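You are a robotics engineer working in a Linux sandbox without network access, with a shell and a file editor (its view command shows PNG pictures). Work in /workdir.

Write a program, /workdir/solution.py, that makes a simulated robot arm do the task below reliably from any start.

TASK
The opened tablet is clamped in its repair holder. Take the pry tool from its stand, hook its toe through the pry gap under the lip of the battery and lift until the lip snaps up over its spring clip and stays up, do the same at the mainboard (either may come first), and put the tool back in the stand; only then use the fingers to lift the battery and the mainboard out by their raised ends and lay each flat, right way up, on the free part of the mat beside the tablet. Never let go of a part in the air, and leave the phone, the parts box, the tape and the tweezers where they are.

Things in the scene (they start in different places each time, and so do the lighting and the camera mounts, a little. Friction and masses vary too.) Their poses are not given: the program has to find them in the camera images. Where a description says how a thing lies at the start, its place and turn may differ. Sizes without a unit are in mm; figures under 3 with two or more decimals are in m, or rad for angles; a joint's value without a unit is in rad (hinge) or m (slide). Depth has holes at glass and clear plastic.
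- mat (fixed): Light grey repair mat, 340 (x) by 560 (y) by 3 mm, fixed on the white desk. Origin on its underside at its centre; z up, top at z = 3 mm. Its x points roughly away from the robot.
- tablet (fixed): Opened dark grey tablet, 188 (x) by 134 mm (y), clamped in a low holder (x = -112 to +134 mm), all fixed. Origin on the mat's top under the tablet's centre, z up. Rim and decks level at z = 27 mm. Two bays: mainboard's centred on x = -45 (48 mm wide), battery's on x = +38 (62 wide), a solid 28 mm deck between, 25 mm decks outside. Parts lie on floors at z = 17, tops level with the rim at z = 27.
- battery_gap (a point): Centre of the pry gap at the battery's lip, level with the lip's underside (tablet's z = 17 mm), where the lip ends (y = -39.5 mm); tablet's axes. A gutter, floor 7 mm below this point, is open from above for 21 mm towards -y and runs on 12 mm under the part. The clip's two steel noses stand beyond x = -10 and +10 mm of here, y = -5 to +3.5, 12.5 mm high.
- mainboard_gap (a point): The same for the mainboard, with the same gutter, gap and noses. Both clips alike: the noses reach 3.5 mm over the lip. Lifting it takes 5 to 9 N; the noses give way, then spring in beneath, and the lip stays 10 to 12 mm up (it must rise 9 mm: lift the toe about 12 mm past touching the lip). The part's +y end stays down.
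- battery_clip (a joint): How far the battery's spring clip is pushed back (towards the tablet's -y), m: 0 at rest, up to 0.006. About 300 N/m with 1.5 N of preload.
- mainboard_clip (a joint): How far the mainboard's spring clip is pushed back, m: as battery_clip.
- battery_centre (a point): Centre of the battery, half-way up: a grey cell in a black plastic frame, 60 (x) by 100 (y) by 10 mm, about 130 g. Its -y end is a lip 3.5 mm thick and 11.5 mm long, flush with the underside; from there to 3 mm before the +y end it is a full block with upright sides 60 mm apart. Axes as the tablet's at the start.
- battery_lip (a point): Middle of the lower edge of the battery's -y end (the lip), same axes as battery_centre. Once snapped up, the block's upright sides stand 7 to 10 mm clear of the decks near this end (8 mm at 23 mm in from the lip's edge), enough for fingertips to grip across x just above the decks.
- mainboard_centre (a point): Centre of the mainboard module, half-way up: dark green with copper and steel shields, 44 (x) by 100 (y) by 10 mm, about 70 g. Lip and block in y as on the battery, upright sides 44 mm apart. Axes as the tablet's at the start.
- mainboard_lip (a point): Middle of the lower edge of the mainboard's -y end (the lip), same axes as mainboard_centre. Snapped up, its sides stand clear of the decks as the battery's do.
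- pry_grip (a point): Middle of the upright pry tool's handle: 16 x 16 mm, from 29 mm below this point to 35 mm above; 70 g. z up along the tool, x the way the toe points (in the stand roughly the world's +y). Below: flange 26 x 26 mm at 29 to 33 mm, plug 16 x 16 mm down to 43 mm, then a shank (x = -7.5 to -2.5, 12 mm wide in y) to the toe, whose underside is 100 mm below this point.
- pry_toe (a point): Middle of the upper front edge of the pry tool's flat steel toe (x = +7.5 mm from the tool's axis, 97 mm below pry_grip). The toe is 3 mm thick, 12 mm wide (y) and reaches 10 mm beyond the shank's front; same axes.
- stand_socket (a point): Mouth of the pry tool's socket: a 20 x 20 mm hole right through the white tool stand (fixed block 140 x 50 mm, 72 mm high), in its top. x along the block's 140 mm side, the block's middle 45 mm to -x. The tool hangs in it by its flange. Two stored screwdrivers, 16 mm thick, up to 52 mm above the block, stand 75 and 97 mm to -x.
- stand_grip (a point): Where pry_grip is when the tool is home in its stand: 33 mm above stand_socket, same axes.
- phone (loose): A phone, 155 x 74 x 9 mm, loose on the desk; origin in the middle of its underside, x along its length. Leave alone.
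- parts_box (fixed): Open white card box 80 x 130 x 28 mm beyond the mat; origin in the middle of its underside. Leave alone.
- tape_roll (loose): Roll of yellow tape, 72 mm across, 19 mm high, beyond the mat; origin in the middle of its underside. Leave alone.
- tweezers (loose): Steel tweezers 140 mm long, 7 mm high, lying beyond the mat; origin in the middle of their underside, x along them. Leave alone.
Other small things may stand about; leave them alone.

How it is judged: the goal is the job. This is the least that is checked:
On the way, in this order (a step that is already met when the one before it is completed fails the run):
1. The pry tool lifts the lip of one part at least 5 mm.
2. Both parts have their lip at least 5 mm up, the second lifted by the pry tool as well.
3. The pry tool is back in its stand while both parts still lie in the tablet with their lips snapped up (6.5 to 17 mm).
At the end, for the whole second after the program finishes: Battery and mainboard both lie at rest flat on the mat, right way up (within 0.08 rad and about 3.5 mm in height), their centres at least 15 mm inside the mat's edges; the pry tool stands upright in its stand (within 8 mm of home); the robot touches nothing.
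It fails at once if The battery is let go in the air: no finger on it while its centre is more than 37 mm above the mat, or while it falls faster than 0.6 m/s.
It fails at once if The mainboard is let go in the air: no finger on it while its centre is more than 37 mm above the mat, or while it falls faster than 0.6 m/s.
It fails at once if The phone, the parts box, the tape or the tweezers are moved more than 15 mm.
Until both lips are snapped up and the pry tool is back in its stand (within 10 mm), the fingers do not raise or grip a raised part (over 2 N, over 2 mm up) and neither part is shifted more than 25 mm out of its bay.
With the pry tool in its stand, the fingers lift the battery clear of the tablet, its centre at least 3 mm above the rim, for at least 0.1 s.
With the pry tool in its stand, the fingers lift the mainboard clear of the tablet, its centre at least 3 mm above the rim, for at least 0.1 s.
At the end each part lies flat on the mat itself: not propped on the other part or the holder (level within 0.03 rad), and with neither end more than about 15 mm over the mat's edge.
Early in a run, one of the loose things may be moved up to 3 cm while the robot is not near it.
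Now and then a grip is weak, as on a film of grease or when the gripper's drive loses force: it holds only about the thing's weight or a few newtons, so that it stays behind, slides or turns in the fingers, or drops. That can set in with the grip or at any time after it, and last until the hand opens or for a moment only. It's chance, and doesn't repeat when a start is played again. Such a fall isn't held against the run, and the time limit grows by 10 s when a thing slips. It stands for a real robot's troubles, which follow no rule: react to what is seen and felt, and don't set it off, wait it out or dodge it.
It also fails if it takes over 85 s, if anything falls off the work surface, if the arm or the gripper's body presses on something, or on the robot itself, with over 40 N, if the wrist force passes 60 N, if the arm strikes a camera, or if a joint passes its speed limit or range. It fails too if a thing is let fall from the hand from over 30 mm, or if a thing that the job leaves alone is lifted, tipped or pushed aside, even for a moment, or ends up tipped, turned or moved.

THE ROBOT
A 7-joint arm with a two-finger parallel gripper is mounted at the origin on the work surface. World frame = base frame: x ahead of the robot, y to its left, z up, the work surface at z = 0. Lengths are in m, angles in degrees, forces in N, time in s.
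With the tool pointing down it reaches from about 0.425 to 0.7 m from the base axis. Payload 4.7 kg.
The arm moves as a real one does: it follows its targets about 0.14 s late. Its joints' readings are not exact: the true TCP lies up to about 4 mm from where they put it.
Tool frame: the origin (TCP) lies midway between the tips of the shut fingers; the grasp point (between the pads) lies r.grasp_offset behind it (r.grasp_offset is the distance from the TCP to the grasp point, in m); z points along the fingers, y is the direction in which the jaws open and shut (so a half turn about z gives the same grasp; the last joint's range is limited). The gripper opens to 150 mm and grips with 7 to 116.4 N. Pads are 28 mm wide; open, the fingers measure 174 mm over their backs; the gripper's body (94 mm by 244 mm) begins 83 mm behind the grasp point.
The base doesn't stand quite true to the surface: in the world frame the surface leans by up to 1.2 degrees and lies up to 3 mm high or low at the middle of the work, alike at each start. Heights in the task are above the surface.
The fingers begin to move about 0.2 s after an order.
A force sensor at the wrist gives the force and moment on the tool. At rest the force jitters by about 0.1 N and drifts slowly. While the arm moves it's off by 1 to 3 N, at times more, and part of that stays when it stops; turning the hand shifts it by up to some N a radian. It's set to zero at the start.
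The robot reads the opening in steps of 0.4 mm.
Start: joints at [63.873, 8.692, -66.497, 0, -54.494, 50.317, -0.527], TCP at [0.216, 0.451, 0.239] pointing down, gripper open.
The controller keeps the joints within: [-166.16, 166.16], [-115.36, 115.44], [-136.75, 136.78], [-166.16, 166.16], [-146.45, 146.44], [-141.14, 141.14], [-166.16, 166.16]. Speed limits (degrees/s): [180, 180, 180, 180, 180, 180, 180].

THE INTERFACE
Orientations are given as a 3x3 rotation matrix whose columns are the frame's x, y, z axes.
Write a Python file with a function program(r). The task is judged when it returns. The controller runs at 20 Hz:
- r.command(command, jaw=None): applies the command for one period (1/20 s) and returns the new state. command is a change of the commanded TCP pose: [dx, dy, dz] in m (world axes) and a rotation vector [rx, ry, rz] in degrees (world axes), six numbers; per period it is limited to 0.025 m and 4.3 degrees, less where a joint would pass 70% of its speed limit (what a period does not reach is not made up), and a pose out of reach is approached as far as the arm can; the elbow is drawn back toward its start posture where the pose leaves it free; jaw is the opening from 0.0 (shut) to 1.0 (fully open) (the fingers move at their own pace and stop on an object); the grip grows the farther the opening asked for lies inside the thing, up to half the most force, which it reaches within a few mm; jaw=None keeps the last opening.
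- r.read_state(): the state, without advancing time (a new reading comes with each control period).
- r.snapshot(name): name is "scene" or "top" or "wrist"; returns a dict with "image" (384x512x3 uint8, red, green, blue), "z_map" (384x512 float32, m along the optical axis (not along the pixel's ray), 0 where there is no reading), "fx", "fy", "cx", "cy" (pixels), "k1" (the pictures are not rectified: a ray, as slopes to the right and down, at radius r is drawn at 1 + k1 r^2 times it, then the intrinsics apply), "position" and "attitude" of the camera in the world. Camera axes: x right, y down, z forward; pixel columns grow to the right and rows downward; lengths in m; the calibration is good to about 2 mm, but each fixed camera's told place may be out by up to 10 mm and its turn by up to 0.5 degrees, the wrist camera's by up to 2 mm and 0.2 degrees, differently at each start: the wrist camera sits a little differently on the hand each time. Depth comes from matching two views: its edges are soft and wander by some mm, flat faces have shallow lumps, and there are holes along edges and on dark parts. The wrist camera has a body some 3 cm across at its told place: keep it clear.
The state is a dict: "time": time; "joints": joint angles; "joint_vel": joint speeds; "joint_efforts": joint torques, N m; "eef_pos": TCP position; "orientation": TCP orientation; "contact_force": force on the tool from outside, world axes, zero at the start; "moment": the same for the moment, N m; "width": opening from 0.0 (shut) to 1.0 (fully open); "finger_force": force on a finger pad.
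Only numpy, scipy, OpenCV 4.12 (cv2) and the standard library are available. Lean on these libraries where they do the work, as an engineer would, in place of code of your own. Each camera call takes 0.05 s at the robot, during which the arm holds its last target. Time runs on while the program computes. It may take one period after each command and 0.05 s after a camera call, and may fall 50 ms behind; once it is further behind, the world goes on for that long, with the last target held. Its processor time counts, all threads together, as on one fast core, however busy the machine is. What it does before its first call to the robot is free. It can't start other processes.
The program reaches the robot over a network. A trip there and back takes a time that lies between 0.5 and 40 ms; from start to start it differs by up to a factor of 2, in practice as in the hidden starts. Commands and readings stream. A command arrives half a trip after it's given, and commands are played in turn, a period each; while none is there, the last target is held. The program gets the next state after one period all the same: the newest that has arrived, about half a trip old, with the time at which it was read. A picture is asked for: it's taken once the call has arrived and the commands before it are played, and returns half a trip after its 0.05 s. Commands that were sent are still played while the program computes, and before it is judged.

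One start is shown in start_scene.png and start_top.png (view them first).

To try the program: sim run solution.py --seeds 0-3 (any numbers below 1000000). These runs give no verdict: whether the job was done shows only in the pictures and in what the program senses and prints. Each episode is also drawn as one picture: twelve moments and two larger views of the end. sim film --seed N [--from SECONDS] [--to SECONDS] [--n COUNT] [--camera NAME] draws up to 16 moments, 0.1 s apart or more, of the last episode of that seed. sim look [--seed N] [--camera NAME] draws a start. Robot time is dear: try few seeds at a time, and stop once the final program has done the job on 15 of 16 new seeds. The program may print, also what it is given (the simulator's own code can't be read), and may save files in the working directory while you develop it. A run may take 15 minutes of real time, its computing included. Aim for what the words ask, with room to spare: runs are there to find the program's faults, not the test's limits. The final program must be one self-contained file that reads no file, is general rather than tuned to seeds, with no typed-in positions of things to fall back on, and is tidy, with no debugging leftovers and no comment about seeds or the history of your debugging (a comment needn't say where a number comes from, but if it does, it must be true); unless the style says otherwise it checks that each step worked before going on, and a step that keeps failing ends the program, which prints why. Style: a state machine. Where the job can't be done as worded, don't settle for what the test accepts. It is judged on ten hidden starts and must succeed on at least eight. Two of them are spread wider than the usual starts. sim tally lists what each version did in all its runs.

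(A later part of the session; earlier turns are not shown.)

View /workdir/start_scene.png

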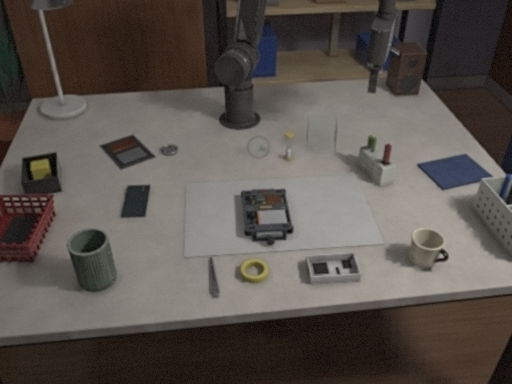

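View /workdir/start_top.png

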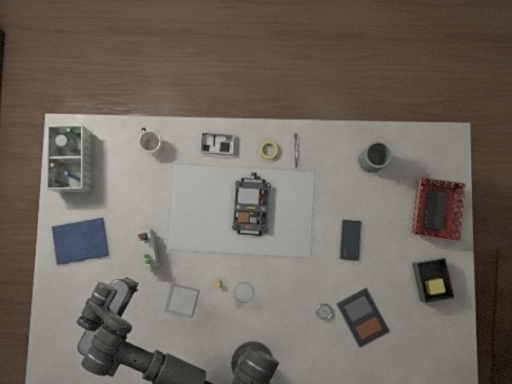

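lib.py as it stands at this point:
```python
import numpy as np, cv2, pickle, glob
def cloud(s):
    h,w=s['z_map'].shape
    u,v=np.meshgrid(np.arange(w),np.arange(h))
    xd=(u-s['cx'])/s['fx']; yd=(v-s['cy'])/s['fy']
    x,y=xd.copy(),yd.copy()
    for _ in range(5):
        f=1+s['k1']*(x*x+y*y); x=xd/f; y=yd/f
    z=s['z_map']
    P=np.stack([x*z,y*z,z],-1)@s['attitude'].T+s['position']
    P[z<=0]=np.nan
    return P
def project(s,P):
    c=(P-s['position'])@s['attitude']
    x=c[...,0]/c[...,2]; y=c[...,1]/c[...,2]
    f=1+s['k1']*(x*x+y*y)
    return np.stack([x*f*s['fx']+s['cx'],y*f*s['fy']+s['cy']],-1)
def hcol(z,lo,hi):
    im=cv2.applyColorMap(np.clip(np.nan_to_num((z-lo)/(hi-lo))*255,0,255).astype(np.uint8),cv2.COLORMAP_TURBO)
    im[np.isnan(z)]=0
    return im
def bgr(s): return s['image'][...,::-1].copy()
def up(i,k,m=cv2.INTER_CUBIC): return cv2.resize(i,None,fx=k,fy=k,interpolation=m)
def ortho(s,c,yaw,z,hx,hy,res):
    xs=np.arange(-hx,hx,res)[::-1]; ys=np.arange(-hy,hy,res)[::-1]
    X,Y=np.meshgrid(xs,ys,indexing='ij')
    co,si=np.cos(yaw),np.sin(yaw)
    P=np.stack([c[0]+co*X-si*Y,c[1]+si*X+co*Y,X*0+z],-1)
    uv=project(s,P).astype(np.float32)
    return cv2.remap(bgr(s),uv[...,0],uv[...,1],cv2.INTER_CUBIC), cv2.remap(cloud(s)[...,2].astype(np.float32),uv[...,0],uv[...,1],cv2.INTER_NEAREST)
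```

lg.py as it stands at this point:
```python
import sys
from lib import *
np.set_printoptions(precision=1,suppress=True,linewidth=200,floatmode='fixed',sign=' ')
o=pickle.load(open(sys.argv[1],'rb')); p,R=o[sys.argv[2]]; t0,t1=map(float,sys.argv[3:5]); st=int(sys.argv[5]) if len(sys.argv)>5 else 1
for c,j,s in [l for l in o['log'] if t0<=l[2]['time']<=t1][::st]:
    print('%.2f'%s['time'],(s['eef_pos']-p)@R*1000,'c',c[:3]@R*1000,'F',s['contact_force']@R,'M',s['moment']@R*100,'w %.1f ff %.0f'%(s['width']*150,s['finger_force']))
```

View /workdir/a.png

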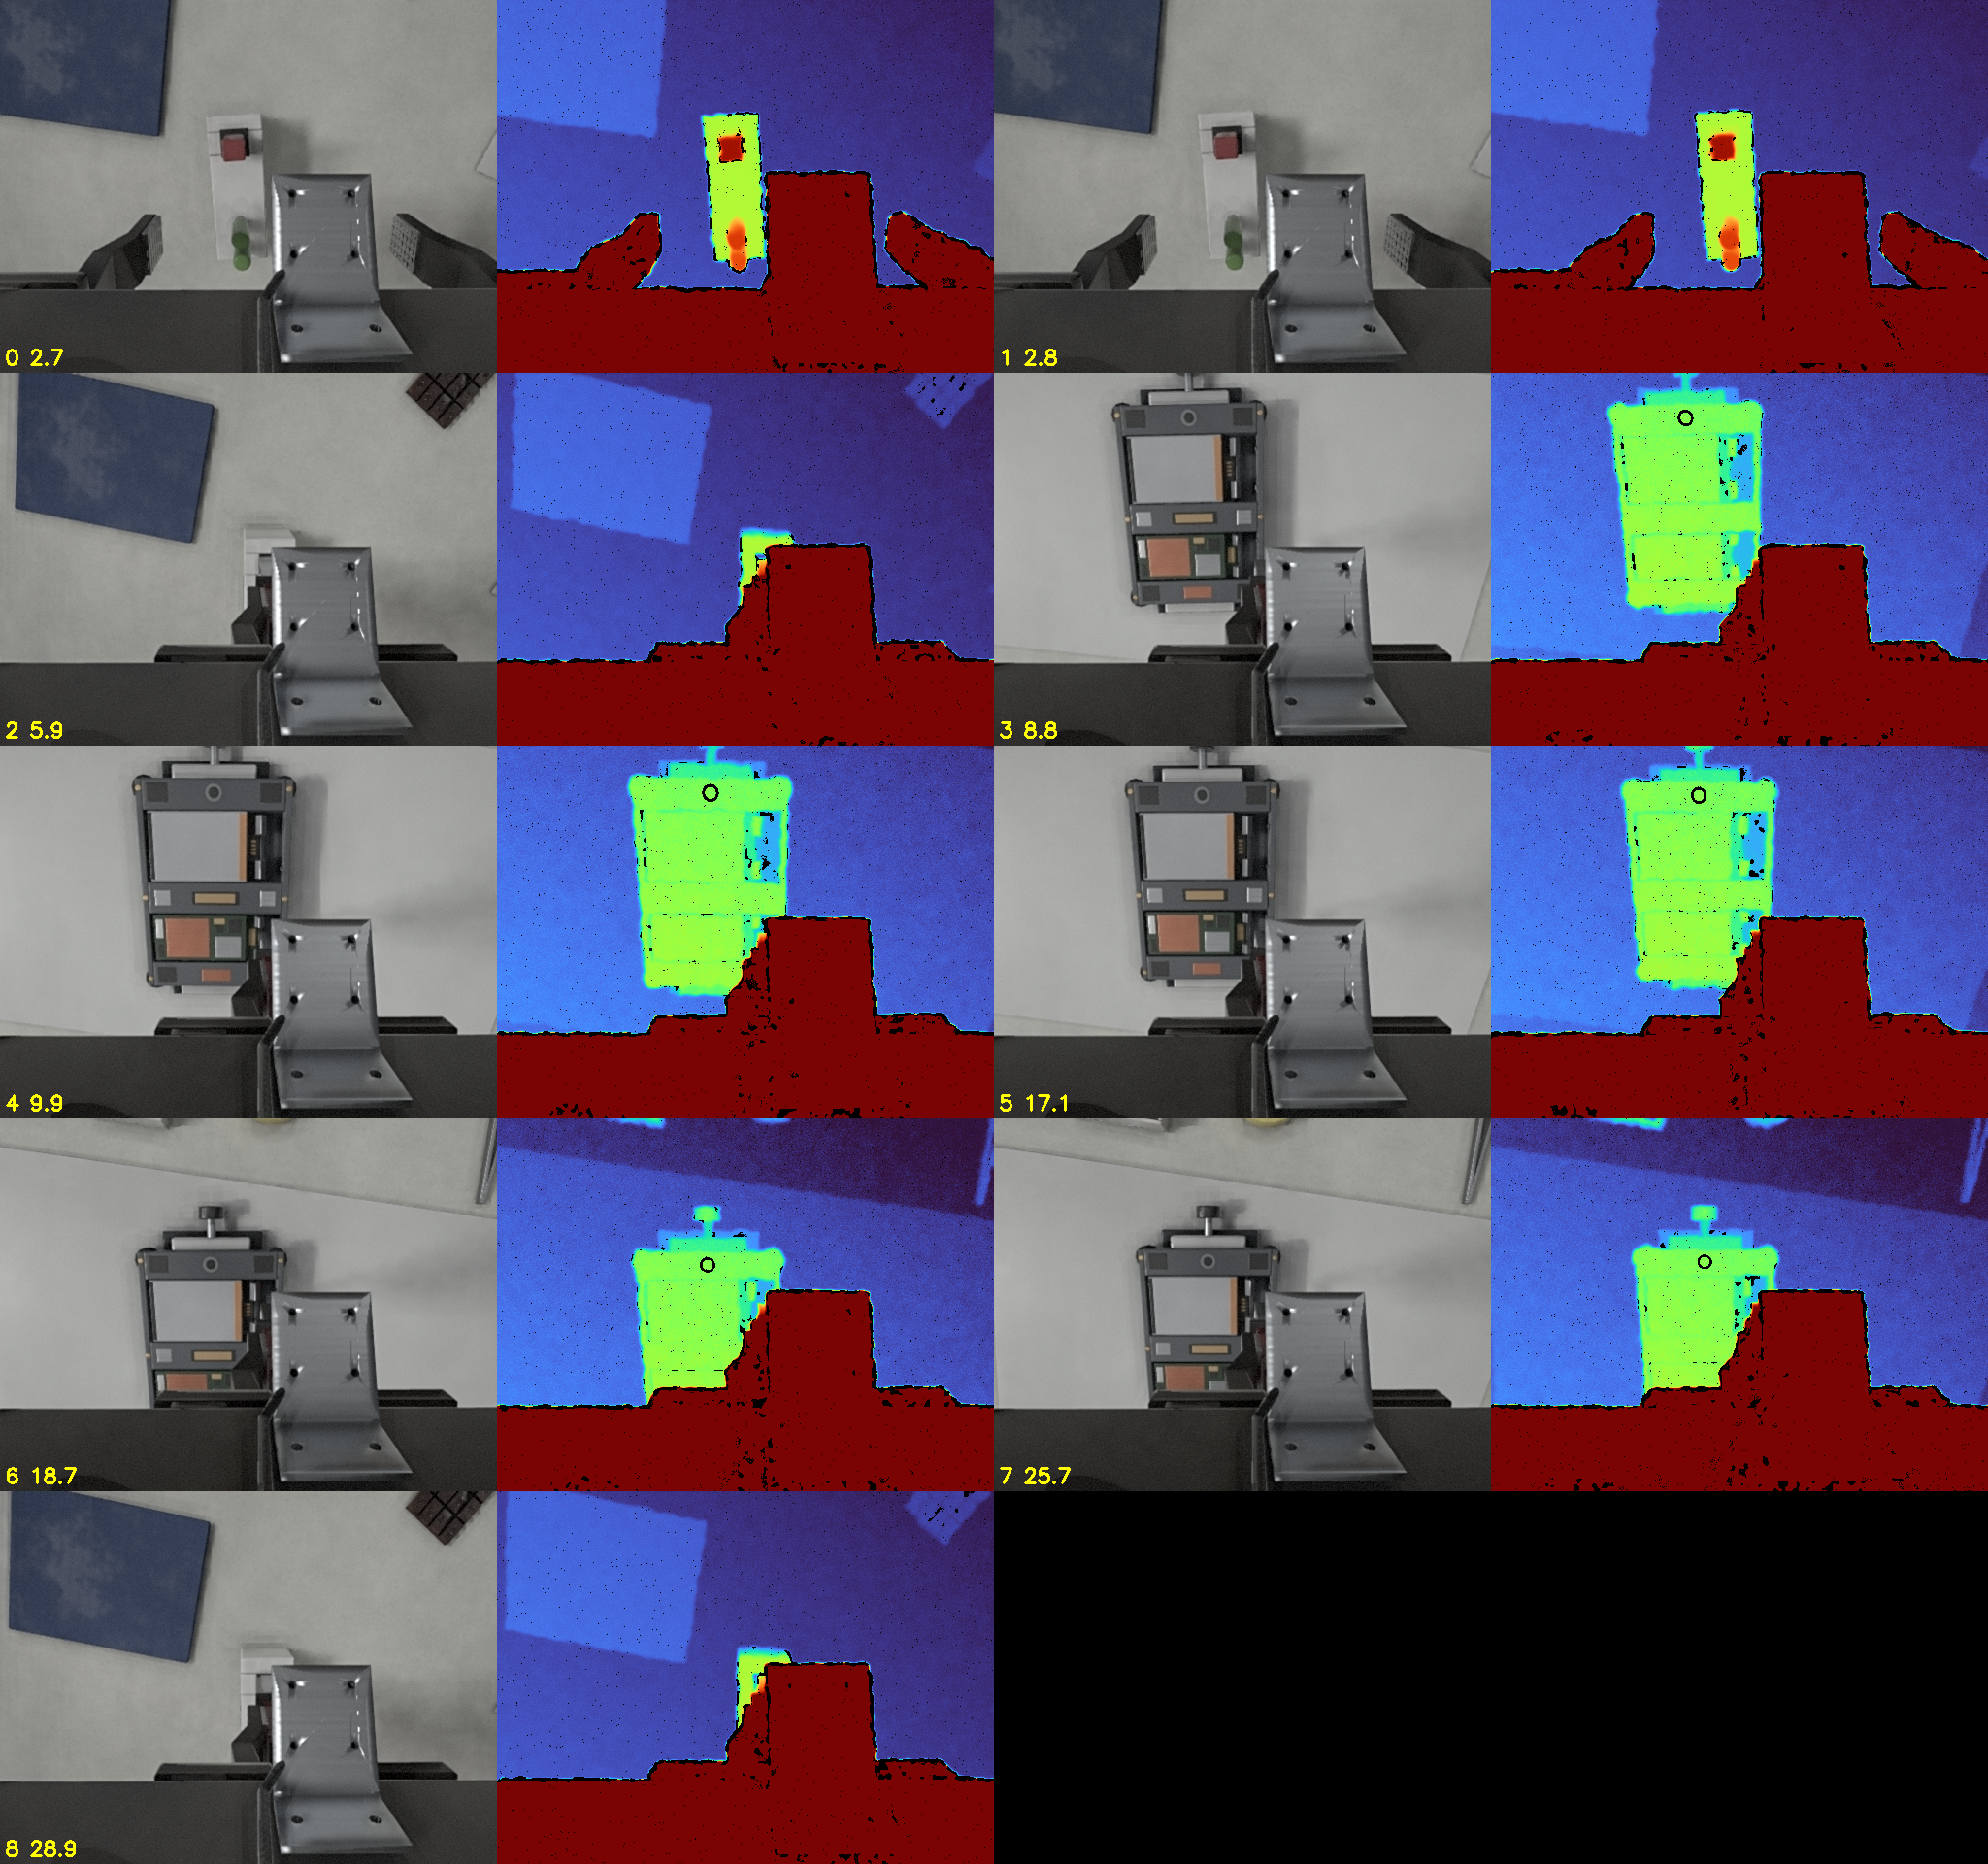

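```bash
cd /workdir; cat > lg.py <<'E'
import sys
from lib import *
from scipy.spatial.transform import Rotation as Ro
np.set_printoptions(precision=1,suppress=True,linewidth=200,floatmode='fixed',sign=' ')
o=pickle.load(open(sys.argv[1],'rb')); p,R=o[sys.argv[2]]; t0,t1=map(float,sys.argv[3:5]); st=int(sys.argv[5]) if len(sys.argv)>5 else 1
L=float(sys.argv[6]) if len(sys.argv)>6 else .087
for c,j,s in [l for l in o['log'] if t0<=l[2]['time']<=t1][::st]:
    z=s['orientation'][:,2]
    print('%.2f'%s['time'],(s['eef_pos']+L*z-p)@R*1000,'tilt',np.degrees(z@R)[:2],'F',s['contact_force']@R,'w %.1f %.0f'%(s['width']*150,s['finger_force']))
E
python3 lg.py d/r_30186.pkl tablet 8.5 15.3 3;python3 lg.py d/r_30186.pkl tablet 20.5 23 3; python3 - <<'E'
from lib import *
o=pickle.load(open('d/r_30186.pkl','rb'))
S=[s for s in o['shots'] if s['name']=='wrist']
cv2.imwrite('a.png',np.vstack([np.hstack([up(np.clip(bgr(S[i])[170:260,220:300]*1.6,0,255).astype(np.uint8),6) for i in (2,4,6,8)]),np.hstack([up(hcol(S[i]['z_map'],.19,.33)[170:260,220:300],6,0) for i in (2,4,6,8)])]))
E
sim film --seed 0 --from 5.5 --to 7.5 --n 6 --camera scene
```

View /workdir/a.png

```text
8.50 [-53.7 -62.9  50.3] tilt [ 0.9 -0.6] F [ 0.9 -0.2  1.9] w 16.0 27
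8.65 [-52.1 -62.1  49.3] tilt [ 1.0 -0.6] F [ 0.6 -0.7  1.7] w 16.0 27
8.95 [-51.6 -62.4  48.6] tilt [ 1.0 -0.7] F [ 0.1 -0.2  2.3] w 16.0 27
9.10 [-51.4 -60.5  44.2] tilt [ 0.7 -0.6] F [ 0.2 -0.9  2.6] w 16.0 27
9.25 [-50.3 -54.7  35.2] tilt [-0.1 -0.4] F [ 1.0  0.1  2.1] w 16.0 27
9.40 [-46.4 -49.9  31.3] tilt [-0.1 -0.2] F [ 0.4 -0.1  1.9] w 16.0 27
9.55 [-45.1 -47.4  31.9] tilt [-0.0 -0.1] F [ 0.8 -0.1  1.9] w 16.0 27
9.70 [-44.9 -46.9  32.2] tilt [-0.0 -0.1] F [ 0.4 -0.5  2.1] w 16.0 27
9.85 [-45.1 -47.6  32.4] tilt [-0.0 -0.0] F [ 0.6 -0.1  2.4] w 16.0 27
10.07 [-45.6 -51.6  33.0] tilt [-0.0  0.0] F [ 0.5  0.3  2.1] w 16.0 27
10.22 [-46.1 -53.6  32.7] tilt [-0.0  0.0] F [-0.1  0.3  2.1] w 16.0 27
10.38 [-45.7 -54.6  32.6] tilt [ 0.0  0.0] F [ 0.4 -0.2  2.1] w 16.0 27
10.53 [-43.3 -55.2  32.0] tilt [ 0.3 -0.0] F [ 0.9 -0.2  2.9] w 16.0 27
10.68 [-45.1 -54.8  28.4] tilt [ 0.1  0.0] F [ 0.8 -0.4  2.8] w 16.0 27
10.82 [-45.8 -54.5  25.5] tilt [ 0.0  0.0] F [ 0.5 -0.8  2.2] w 16.0 27
10.97 [-45.9 -53.7  23.4] tilt [-0.0  0.0] F [ 0.7 -0.3  2.1] w 16.0 27
11.12 [-45.9 -53.1  21.4] tilt [-0.0  0.1] F [ 0.3 -0.3  2.0] w 16.0 27
11.28 [-45.9 -52.9  19.6] tilt [-0.0  0.1] F [-0.0 -0.1  2.1] w 16.0 27
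11.43 [-45.9 -52.8  17.7] tilt [-0.0  0.1] F [ 0.6 -0.5  1.6] w 16.0 27
11.57 [-45.9 -52.8  15.9] tilt [-0.0  0.1] F [ 0.6 -0.0  2.2] w 16.0 27
11.72 [-45.9 -52.8  14.1] tilt [-0.0  0.1] F [ 0.7 -0.3  2.6] w 16.0 27
11.88 [-45.9 -52.8  12.3] tilt [-0.0  0.1] F [ 0.4 -0.4  1.9] w 16.0 27
12.03 [-45.9 -52.9  10.5] tilt [-0.0  0.1] F [ 0.6 -0.5  1.8] w 16.0 27
12.18 [-45.9 -52.9   8.8] tilt [-0.0  0.1] F [ 0.5 -0.1  4.1] w 16.0 27
12.32 [-45.4 -52.9   8.1] tilt [ 0.0  0.0] F [ 0.2  0.7  4.7] w 16.0 27
12.47 [-45.4 -53.0   8.1] tilt [ 0.1  0.0] F [ 0.2  0.4  4.0] w 16.0 27
12.62 [-45.5 -53.0   8.1] tilt [ 0.0  0.0] F [ 0.7  0.2  3.6] w 16.0 27
12.78 [-45.6 -52.9   8.1] tilt [ 0.0  0.0] F [ 0.6  0.1  3.3] w 16.0 27
12.93 [-45.6 -52.9   8.1] tilt [ 0.0  0.0] F [ 0.8  0.0  2.9] w 16.0 27
13.07 [-46.6 -52.4   8.2] tilt [-0.1  0.1] F [ 1.0 -0.1  2.1] w 16.0 27
13.22 [-46.8 -50.9   8.1] tilt [-0.2  0.1] F [ 0.4 -0.5  2.2] w 16.0 27
13.38 [-46.6 -48.1   8.2] tilt [-0.2  0.1] F [ 0.6  0.0  1.4] w 16.0 27
13.53 [-45.3 -45.2  10.4] tilt [-0.0  0.0] F [ 0.3 -0.1  2.0] w 16.0 27
13.68 [-44.2 -44.9  12.0] tilt [ 0.2 -0.0] F [ 0.0 -1.8  2.0] w 16.0 27
13.82 [-44.0 -44.8  12.5] tilt [ 0.2 -0.2] F [ 0.4 -2.0  1.7] w 16.0 27
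13.97 [-44.8 -44.8  12.0] tilt [ 0.1 -0.2] F [-0.0 -1.8  3.1] w 16.0 27
14.12 [-45.3 -44.5  11.9] tilt [ 0.0 -0.2] F [ 0.8 -2.7  1.9] w 16.0 27
14.28 [-45.9 -43.7  12.4] tilt [ 0.0 -0.1] F [ 0.8 -3.9  1.8] w 16.0 27
14.43 [-48.0 -42.8  12.7] tilt [-0.2 -0.0] F [ 0.7 -4.6  1.6] w 16.0 27
14.57 [-49.0 -42.4  13.9] tilt [-0.4  0.0] F [ 0.5 -5.4  1.3] w 16.0 27
14.72 [-47.4 -42.3  17.2] tilt [-0.2  0.0] F [ 0.3 -5.3  1.4] w 16.0 27
14.88 [-46.6 -42.2  19.8] tilt [-0.1  0.1] F [ 0.5 -5.2  1.0] w 16.0 27
15.03 [-45.8 -34.5  21.9] tilt [-0.0  0.8] F [ 1.5  6.2  2.1] w 16.0 27
15.18 [-44.1 -33.4  23.7] tilt [ 0.1  0.5] F [ 0.5 -0.9  2.5] w 16.0 27
20.52 [ 37.2 -50.7  12.5] tilt [-0.1  0.1] F [ 0.5 -0.2  2.3] w 16.0 27
20.67 [ 37.2 -50.7  10.8] tilt [-0.1  0.1] F [ 1.0  0.0  1.9] w 16.0 27
20.82 [ 37.5 -50.7   9.5] tilt [-0.1  0.1] F [ 0.5  0.2  4.0] w 16.0 27
20.97 [ 37.9 -50.7   8.2] tilt [-0.0  0.1] F [ 0.8  0.1  4.5] w 16.0 27
21.12 [ 37.9 -50.7   8.2] tilt [-0.0  0.1] F [ 0.7  0.4  3.6] w 16.0 27
21.27 [ 37.8 -50.7   8.2] tilt [-0.0  0.1] F [ 0.7  0.3  3.8] w 16.0 27
21.42 [ 37.8 -50.7   8.2] tilt [-0.0  0.1] F [ 0.6  0.4  3.7] w 16.0 27
21.57 [ 37.2 -50.5   8.3] tilt [-0.1  0.1] F [ 0.6  0.4  1.7] w 16.0 27
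21.72 [ 37.8 -49.5   9.7] tilt [ 0.0  0.1] F [ 0.8 -0.1  2.2] w 16.0 27
21.87 [ 38.7 -47.3  10.9] tilt [ 0.1  0.0] F [ 1.2 -0.2  2.8] w 16.0 27
22.02 [ 38.4 -45.4  11.7] tilt [ 0.1 -0.0] F [ 1.2 -1.8  1.8] w 16.0 27
22.17 [ 37.1 -45.4  11.2] tilt [-0.1 -0.3] F [ 0.7 -1.8  2.4] w 16.0 27
22.32 [ 37.1 -44.1  10.7] tilt [-0.1 -0.3] F [ 0.6 -3.7  3.4] w 16.0 27
22.47 [ 37.4 -43.1  10.6] tilt [-0.0 -0.2] F [ 0.3 -5.3  3.3] w 16.0 27
22.62 [ 37.4 -42.8  10.5] tilt [-0.0 -0.1] F [ 0.4 -5.8  3.5] w 16.0 27
22.77 [ 37.3 -42.7  10.5] tilt [-0.0 -0.1] F [ 0.7 -5.8  3.5] w 16.0 27
22.92 [ 37.1 -42.7  10.5] tilt [-0.0 -0.1] F [ 0.8 -5.7  3.6] w 16.0 27
picture: /workdir/pics/part_0_0.png
```

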